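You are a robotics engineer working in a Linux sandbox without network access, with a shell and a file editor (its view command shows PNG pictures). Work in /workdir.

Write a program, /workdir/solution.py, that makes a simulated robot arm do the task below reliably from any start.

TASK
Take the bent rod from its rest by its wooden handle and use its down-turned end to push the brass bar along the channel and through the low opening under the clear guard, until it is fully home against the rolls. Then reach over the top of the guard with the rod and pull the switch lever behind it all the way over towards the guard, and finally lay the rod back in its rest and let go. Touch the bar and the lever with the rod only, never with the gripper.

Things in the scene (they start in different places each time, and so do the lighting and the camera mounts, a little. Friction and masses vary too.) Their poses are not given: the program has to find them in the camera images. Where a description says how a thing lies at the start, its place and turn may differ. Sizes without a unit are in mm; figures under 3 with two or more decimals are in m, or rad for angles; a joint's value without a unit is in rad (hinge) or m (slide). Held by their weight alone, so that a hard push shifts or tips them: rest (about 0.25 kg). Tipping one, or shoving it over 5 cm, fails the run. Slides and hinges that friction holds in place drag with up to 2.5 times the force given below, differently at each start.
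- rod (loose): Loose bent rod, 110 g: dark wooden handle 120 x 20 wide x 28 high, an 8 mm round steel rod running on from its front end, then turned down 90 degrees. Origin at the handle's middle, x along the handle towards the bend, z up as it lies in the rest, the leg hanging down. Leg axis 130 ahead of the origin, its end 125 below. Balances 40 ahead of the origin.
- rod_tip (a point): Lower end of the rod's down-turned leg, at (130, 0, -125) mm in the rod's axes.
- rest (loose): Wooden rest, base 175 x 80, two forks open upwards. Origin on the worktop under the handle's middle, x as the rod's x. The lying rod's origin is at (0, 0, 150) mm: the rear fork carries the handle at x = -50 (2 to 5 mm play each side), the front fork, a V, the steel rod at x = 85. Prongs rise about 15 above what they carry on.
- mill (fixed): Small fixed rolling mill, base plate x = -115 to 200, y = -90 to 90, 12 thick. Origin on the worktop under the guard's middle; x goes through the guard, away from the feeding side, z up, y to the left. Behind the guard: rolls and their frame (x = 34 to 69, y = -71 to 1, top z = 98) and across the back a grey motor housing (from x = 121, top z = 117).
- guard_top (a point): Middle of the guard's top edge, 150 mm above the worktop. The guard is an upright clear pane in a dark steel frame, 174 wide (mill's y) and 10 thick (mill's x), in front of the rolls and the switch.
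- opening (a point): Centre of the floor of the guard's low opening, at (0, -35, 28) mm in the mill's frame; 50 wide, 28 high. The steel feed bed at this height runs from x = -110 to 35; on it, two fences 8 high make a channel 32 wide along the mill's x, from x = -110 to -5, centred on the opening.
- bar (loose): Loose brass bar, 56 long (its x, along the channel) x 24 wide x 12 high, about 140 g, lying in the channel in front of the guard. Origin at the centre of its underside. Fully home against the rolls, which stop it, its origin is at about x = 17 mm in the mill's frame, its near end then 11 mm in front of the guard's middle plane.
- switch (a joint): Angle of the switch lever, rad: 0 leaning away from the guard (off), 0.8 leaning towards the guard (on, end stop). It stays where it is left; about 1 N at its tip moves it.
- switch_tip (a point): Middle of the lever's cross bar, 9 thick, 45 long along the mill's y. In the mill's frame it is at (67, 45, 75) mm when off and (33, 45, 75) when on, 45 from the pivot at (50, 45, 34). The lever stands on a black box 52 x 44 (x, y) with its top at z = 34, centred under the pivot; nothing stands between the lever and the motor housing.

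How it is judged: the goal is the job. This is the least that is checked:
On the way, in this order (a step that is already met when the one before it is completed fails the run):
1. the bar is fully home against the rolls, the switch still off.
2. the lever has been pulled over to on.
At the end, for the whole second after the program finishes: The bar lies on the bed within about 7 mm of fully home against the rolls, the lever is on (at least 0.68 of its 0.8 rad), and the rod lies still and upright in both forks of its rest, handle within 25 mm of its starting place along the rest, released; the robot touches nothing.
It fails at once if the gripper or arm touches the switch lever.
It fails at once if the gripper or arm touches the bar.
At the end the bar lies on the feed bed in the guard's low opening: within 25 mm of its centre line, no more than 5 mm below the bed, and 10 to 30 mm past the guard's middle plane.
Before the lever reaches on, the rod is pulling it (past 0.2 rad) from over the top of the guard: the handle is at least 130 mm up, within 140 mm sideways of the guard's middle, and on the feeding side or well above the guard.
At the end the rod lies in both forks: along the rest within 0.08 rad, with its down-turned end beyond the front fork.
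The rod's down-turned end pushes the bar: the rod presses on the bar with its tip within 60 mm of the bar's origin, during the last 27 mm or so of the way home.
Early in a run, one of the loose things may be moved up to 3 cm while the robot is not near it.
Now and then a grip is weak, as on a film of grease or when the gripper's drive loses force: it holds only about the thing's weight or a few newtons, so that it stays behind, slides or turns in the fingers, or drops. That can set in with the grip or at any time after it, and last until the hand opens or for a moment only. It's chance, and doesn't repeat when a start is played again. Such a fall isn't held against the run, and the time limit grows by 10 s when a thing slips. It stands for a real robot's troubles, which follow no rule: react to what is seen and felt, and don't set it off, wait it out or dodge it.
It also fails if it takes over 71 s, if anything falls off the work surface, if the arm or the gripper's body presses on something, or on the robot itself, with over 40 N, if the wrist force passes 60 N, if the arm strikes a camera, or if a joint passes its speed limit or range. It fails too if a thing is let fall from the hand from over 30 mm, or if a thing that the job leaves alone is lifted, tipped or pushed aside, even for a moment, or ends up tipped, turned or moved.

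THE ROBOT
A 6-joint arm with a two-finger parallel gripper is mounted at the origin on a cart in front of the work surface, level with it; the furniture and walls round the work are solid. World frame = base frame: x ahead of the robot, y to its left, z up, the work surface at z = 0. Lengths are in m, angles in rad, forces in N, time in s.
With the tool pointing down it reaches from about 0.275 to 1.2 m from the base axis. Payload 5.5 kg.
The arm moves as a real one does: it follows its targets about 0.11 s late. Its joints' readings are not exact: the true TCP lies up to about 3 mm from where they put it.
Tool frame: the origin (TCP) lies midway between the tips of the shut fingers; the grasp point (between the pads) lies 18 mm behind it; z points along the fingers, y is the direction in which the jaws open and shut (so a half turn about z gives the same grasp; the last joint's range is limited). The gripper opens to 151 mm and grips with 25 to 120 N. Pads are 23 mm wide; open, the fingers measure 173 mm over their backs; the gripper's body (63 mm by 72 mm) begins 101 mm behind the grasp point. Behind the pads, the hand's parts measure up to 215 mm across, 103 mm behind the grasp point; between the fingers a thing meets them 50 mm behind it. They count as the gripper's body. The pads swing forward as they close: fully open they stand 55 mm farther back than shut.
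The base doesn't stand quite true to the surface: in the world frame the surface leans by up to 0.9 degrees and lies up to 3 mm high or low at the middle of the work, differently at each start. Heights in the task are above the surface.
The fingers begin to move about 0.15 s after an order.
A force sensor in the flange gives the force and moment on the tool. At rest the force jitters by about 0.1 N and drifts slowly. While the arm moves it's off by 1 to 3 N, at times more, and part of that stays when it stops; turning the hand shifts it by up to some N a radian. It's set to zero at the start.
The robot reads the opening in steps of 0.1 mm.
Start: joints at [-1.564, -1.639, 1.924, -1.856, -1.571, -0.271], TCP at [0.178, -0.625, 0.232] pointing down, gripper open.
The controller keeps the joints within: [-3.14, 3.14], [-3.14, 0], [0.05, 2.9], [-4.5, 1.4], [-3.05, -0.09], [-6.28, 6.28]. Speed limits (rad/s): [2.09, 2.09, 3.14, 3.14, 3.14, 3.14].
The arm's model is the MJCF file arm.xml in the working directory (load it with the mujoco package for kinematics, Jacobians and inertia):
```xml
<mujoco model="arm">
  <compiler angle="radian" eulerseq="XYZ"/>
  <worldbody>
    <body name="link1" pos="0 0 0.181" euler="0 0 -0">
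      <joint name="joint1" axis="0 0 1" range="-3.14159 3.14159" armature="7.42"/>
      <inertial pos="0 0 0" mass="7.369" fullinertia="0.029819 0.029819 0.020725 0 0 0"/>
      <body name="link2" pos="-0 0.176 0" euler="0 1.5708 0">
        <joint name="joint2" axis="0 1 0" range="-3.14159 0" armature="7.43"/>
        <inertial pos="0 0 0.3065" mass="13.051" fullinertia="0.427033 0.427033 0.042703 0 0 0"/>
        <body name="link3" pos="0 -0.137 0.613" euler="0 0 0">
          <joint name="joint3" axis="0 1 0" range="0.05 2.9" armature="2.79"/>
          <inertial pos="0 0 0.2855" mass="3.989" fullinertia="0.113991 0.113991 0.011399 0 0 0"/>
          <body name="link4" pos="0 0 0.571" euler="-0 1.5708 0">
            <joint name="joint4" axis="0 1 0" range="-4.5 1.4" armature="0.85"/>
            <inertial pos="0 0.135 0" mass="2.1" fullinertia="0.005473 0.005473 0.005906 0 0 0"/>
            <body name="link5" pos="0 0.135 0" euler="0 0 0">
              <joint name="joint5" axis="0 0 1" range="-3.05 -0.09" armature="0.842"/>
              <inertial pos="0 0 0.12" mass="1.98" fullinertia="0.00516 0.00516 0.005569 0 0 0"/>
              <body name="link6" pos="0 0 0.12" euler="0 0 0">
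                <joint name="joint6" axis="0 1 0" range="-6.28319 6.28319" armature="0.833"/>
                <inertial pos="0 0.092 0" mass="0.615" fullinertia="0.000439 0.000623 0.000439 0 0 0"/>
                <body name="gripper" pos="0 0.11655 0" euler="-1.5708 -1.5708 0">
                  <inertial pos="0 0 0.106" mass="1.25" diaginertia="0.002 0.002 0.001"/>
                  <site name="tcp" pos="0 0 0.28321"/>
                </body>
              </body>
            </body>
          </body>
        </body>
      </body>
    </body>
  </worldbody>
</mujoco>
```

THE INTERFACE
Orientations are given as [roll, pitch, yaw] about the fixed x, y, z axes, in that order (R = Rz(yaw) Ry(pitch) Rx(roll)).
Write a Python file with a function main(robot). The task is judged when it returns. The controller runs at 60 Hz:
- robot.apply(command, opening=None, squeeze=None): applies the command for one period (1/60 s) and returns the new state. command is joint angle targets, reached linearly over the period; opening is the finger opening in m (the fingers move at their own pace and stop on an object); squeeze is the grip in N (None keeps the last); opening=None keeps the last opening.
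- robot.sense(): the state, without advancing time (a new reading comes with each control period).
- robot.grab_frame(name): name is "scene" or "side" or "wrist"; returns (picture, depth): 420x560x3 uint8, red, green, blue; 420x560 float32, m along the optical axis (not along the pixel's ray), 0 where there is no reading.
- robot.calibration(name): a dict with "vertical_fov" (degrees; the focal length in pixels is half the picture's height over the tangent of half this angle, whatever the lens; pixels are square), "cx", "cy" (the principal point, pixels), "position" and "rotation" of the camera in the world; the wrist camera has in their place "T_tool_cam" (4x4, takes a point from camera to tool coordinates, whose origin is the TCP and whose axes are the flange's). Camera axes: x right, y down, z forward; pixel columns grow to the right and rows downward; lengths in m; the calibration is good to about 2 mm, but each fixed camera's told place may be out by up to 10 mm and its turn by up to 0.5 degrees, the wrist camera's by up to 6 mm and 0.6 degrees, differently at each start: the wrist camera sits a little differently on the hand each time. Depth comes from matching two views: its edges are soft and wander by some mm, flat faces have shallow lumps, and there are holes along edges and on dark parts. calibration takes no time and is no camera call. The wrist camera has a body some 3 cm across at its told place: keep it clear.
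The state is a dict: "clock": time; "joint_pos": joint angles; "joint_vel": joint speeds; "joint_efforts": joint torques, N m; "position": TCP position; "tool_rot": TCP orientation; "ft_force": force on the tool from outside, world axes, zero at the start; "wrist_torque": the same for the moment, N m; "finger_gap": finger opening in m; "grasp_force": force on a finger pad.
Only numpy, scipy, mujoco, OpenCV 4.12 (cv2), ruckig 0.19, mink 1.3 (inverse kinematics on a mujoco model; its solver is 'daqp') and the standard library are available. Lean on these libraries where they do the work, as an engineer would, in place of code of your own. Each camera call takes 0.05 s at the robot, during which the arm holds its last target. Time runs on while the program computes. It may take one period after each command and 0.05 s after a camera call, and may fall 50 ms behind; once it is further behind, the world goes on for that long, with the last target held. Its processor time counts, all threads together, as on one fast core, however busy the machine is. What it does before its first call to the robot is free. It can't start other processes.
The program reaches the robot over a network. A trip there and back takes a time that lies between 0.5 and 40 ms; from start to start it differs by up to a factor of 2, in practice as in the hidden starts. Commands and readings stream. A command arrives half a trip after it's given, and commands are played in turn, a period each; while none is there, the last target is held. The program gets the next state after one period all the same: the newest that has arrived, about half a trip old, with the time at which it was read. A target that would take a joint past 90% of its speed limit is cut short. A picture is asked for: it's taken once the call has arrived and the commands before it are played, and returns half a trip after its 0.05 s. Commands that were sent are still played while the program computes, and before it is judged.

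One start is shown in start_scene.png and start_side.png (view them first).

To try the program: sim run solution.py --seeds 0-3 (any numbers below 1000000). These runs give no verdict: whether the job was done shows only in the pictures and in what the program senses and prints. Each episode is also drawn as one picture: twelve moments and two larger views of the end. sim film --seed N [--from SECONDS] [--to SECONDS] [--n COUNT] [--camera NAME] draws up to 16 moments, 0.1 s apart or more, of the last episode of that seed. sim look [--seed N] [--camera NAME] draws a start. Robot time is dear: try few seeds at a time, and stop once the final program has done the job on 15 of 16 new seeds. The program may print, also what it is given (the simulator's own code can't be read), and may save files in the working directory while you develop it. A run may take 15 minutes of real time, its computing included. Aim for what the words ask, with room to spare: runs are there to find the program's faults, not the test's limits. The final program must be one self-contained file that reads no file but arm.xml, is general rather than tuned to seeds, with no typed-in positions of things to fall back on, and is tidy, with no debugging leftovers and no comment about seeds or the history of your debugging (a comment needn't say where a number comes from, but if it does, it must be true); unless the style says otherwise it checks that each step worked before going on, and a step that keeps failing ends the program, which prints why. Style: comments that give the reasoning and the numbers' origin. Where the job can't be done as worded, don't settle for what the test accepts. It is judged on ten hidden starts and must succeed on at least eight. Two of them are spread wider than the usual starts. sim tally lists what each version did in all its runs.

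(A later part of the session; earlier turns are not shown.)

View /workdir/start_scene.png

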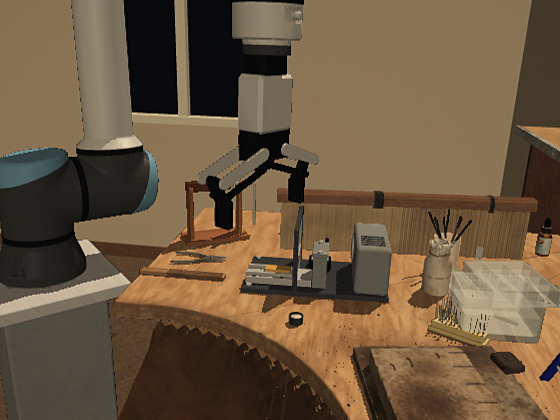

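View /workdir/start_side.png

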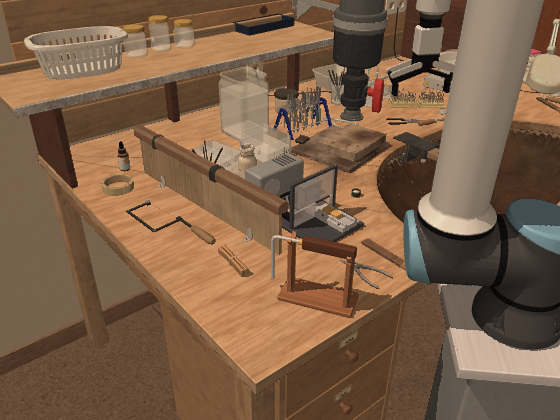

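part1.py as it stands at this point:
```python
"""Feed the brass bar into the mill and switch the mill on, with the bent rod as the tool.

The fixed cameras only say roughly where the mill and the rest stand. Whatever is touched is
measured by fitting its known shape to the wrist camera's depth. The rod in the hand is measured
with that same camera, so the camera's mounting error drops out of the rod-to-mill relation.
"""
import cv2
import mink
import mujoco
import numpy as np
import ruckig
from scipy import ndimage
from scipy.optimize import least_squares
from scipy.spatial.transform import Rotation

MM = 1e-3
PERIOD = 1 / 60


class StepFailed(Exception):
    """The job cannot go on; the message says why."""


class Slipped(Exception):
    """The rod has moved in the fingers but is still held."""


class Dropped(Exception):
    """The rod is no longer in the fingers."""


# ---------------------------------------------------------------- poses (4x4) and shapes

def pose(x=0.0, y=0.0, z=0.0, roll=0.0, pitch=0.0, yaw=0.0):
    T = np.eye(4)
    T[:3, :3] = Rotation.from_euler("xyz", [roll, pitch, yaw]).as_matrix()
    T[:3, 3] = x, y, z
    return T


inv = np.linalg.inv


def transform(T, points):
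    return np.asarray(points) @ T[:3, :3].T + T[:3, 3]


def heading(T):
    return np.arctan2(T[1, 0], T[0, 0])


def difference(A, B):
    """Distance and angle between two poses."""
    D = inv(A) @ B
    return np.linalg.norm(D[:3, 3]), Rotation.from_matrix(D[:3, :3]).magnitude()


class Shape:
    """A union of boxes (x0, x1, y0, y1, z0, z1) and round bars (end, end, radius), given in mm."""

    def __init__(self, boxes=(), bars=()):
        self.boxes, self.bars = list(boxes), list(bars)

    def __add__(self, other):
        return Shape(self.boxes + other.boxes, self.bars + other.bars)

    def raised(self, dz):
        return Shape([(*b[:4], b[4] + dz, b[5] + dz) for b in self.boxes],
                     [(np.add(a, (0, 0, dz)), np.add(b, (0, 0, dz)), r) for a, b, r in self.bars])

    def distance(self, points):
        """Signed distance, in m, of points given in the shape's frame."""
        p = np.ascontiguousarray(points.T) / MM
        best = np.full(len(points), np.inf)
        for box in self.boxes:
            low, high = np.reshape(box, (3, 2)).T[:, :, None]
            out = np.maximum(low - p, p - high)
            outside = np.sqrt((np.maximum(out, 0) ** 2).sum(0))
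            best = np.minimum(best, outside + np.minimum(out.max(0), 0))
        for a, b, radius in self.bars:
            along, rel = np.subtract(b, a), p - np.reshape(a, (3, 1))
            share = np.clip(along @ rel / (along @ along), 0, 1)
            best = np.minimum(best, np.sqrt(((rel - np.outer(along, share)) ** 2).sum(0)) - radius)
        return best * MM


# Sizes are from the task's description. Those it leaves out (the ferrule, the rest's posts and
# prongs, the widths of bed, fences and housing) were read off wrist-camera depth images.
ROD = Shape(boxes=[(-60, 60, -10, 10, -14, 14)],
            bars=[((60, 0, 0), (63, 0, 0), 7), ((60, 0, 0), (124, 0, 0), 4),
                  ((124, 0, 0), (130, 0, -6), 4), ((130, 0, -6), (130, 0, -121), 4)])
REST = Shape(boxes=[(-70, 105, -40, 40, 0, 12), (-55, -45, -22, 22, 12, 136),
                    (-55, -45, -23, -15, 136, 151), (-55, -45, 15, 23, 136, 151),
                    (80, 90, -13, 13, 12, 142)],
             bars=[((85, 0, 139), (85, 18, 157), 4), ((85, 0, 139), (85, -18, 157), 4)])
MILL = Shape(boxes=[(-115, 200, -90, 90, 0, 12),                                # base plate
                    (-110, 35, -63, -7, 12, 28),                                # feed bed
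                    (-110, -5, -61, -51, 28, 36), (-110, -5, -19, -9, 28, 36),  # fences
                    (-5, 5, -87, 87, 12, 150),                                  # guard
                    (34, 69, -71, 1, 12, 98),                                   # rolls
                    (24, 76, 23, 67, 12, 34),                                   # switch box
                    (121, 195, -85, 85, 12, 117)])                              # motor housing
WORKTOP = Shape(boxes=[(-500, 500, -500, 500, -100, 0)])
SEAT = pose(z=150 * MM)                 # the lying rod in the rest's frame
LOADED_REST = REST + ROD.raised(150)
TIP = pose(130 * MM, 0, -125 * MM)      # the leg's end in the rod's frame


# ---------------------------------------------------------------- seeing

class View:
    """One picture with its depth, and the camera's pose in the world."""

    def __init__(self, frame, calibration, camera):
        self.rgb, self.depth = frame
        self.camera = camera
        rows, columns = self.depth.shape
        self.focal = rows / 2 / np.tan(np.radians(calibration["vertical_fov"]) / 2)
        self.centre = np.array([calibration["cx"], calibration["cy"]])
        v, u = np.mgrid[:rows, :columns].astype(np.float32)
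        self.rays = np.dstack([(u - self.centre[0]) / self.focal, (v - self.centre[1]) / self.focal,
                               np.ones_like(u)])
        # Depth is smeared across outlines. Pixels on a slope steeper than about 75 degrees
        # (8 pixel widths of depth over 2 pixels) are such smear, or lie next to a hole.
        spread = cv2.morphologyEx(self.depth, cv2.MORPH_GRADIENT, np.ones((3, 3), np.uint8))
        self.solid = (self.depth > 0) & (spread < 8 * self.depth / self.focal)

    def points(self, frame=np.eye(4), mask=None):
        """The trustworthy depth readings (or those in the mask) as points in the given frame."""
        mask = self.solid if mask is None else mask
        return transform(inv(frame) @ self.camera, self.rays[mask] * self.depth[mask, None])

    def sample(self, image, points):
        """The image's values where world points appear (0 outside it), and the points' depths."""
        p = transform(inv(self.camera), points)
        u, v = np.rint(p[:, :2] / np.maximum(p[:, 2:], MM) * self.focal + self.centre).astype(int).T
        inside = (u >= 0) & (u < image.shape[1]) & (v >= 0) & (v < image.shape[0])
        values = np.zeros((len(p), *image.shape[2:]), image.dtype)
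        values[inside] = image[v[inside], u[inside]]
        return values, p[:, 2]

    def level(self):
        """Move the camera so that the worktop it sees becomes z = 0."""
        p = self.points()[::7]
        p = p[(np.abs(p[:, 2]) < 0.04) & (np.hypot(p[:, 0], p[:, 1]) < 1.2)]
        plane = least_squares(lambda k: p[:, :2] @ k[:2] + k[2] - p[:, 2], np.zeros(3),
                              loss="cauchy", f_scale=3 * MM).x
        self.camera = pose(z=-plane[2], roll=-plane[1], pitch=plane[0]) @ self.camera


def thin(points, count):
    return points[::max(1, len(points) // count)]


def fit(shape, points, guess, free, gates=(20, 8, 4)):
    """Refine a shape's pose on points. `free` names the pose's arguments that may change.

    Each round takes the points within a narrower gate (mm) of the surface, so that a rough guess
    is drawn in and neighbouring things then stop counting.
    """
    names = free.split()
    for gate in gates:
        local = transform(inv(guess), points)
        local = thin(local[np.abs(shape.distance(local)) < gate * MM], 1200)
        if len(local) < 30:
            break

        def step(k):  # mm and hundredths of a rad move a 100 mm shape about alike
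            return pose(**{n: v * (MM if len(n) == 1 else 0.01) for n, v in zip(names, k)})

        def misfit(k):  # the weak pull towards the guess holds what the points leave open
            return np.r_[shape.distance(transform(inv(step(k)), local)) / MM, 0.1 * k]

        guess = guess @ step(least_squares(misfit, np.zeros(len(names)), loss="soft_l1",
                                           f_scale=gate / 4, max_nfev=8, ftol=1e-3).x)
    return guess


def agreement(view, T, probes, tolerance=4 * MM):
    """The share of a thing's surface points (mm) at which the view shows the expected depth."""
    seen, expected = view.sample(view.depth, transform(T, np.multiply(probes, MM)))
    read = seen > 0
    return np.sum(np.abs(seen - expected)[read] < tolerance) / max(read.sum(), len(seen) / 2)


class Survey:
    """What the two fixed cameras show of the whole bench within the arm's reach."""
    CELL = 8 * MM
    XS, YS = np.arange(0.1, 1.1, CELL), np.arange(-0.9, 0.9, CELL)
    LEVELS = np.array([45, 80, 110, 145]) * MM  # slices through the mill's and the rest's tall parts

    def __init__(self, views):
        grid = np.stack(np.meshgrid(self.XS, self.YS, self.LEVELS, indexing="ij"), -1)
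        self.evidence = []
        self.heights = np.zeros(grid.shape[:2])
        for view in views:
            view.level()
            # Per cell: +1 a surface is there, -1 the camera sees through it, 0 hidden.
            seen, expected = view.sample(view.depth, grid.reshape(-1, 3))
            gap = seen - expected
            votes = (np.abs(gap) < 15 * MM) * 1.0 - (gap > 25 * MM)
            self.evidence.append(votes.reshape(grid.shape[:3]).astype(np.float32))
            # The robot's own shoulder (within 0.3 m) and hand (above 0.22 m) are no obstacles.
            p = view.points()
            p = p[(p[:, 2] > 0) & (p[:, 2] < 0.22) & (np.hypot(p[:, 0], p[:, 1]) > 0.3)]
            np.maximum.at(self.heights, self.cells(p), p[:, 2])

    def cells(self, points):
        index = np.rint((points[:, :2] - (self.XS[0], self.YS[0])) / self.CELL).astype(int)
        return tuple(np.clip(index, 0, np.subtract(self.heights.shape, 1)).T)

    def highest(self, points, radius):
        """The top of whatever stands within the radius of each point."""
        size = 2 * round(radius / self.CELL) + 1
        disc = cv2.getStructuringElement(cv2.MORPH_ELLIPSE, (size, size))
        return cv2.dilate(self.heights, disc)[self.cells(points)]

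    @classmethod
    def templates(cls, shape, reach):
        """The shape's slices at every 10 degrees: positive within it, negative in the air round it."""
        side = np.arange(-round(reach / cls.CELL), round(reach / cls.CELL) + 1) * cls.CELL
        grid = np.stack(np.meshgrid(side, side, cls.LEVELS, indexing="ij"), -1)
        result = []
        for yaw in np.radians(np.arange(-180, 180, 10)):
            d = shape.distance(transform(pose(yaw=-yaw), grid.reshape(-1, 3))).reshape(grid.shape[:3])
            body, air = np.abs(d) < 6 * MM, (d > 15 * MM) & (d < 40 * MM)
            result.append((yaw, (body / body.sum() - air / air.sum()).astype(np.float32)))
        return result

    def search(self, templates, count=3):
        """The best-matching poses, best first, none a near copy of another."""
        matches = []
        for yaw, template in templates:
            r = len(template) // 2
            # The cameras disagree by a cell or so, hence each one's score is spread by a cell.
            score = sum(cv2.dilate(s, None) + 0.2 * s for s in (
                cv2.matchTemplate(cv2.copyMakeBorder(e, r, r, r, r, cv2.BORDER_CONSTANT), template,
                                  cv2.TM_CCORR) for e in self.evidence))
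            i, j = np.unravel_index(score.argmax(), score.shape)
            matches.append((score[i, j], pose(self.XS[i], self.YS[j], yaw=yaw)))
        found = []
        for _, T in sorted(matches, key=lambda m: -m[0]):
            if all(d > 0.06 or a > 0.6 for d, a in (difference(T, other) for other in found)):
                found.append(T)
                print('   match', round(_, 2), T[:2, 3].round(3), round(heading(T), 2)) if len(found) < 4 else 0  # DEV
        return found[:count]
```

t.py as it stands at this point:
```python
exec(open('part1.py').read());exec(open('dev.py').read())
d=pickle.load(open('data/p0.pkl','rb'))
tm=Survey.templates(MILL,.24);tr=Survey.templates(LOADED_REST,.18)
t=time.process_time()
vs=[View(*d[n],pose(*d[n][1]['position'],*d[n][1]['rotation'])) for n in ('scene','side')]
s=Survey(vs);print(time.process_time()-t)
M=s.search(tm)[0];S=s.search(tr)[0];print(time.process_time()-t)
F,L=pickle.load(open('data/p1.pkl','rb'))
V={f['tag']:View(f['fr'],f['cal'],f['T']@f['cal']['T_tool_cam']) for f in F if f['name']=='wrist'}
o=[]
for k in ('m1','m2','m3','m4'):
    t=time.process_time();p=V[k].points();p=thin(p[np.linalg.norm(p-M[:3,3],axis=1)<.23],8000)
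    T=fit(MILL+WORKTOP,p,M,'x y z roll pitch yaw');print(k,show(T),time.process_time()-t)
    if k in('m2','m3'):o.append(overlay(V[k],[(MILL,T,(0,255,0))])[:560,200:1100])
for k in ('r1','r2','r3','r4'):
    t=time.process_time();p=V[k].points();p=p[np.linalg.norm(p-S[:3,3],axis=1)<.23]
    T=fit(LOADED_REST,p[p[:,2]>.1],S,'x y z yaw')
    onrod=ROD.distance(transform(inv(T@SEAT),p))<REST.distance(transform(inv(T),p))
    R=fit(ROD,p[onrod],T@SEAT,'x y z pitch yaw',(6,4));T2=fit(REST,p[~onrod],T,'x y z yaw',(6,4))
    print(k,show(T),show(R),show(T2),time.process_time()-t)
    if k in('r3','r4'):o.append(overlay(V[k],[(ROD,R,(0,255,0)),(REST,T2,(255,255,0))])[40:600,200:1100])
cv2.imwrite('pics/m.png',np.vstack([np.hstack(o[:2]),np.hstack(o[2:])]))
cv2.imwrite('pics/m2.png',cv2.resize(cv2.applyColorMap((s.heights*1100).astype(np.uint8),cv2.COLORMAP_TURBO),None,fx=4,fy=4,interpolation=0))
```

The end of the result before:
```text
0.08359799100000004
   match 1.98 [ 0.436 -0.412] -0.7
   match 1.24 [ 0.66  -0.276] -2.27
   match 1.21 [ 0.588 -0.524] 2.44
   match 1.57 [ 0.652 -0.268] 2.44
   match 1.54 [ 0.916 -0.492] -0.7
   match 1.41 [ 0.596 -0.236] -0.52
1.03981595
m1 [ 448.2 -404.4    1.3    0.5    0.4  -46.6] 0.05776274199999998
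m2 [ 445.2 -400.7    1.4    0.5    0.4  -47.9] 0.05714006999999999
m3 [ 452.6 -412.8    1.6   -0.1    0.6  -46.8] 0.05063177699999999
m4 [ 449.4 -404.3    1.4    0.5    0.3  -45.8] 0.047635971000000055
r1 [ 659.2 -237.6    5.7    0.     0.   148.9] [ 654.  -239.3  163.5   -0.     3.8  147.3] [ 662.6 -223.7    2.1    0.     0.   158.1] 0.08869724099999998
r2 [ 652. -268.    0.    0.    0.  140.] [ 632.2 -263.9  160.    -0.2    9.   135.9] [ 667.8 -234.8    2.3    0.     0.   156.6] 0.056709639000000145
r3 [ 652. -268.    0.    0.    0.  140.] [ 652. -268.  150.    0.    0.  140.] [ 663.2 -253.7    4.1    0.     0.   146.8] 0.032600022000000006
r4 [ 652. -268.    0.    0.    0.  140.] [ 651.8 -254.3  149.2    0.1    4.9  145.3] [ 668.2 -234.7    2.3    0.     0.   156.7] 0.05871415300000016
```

```bash
cd /workdir; python - <<'E'
s=open('part1.py').read()
a=s.index('    @classmethod\n    def templates')
s=s[:a]+'''    @classmethod
    def templates(cls, shape):
        """Spectra of the shape's slices at every 10 degrees of yaw, for `search`.

        Positive on the shape, negative in the air round it. The air under and over the shape has
        a weight of its own: that is what tells a rod on two posts from a wall of the same height.
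        """
        side = np.arange(-32, 33) * cls.CELL
        grid = np.stack(np.meshgrid(side, side, cls.LEVELS, indexing="ij"), -1)
        result = []
        for yaw in np.radians(np.arange(-180, 180, 10)):
            d = shape.distance(transform(pose(yaw=-yaw), grid.reshape(-1, 3))).reshape(grid.shape[:3])
            body = np.abs(d) < 6 * MM
            around = (d > 15 * MM) & (d < 40 * MM)
            gaps = (d > 20 * MM) & body.any(axis=2, keepdims=True)
            weights = body / body.sum() - around / around.sum() - gaps / gaps.sum()
            result.append((yaw, cls.spectrum(weights).conj()))
        return result

    @staticmethod
    def spectrum(slices):
        return fft.rfft2(np.moveaxis(slices, 2, 0).astype(np.float32), s=(160, 256))

    def search(self, templates):
        """The three best-matching poses, best first, none a near copy of another."""
        matches = []
        for yaw, template in templates:
            score = 0
            for evidence in self.evidence:
                # The template's origin is its cell (32, 32). The cameras may disagree by a cell,
                # so each one's score is spread by a cell.
                match = np.roll(fft.irfft2((evidence * template).sum(0)), (32, 32), (0, 1))
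                score = score + cv2.dilate(match, None) + 0.2 * match
            score = score[:len(self.XS), :len(self.YS)]
            i, j = np.unravel_index(score.argmax(), score.shape)
            matches.append((score[i, j], pose(self.XS[i], self.YS[j], yaw=yaw)))
        found = []
        for _, T in sorted(matches, key=lambda match: -match[0]):
            if all(d > 0.06 or a > 0.6 for d, a in (difference(T, other) for other in found)):
                found.append(T)
                print('   match', round(_, 2), T[:2, 3].round(3), round(heading(T), 2)) if len(found) < 4 else 0  # DEV
        return found[:3]


def worktop_under(view, T):
    """The pose T, stood on the worktop as the view shows it."""
    p = thin(view.points(T), 4000)
    return fit(WORKTOP, transform(T, p[np.hypot(p[:, 0], p[:, 1]) < 0.3]), T, "z roll pitch", (10, 3))


def fit_mill(view, guess):
    guess = worktop_under(view, guess)
    p = view.points(guess)
    # Worktop and base plate are most of the picture but say little about the place: leave them out.
    p = p[(p[:, 2] > 18 * MM) & (np.abs(p[:, 1]) < 0.13) & (np.abs(p[:, 0] - 0.04) < 0.19)]
    return fit(MILL, transform(guess, thin(p, 5000)), guess, "x y yaw", (30, 12, 6, 3))
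'''
s=s.replace('from scipy import ndimage','from scipy import fft').replace('self.evidence.append(votes.reshape(grid.shape[:3]).astype(np.float32))','self.evidence.append(self.spectrum(votes.reshape(grid.shape[:3])))')
s=s.replace("max_nfev=8, ftol=1e-3","max_nfev=12, ftol=1e-4")
open('part1.py','w').write(s)
s=open('t.py').read()
s=s.replace(',.24)',')').replace(',.18)',')').replace("fit(MILL+WORKTOP,p,M,'x y z roll pitch yaw')","fit_mill(V[k],M)")
open('t.py','w').write(s)
E
export OMP_NUM_THREADS=1 OPENBLAS_NUM_THREADS=1; python t.py
```

View /workdir/pics/m.png

View /workdir/pics/m2.png

```text
0.07988287300000002
   match 4.08 [ 0.436 -0.412] -0.7
   match 3.24 [ 0.628 -0.26 ] -2.09
   match 3.15 [ 0.5   -0.364] -1.22
   match 3.29 [ 0.452 -0.316] 2.27
   match 3.21 [ 0.508 -0.212] -2.79
   match 3.07 [ 0.508 -0.172] 2.79
0.11933212899999995
m1 [ 450.  -404.1    1.3    0.5    0.4  -46.1] 0.07124313699999996
m2 [ 449.1 -405.     1.5    0.5    0.4  -47.4] 0.07527047399999998
m3 [ 452.2 -413.1    1.6   -0.1    0.7  -46.8] 0.080721245
m4 [ 449.6 -407.5    1.3    0.5    0.4  -47.5] 0.06430128400000001
r1 [ 452. -316.    0.    0.    0.  130.] [ 452. -316.  150.    0.    0.  130.] [ 453.9 -302.6    1.     0.     0.   133.3] 0.04561986799999995
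r2 [ 452. -316.    0.    0.    0.  130.] [ 452. -316.  150.    0.    0.  130.] [ 446.1 -307.1    1.9    0.     0.   125.8] 0.029293536000000064
r3 [ 452. -316.    0.    0.    0.  130.] [ 452. -316.  150.    0.    0.  130.] [ 452. -316.    0.    0.    0.  130.] 0.01236908400000003
r4 [ 452. -316.    0.    0.    0.  130.] [ 452. -316.  150.    0.    0.  130.] [ 452.1 -304.5    1.8    0.     0.   129.1] 0.03184294099999985
```

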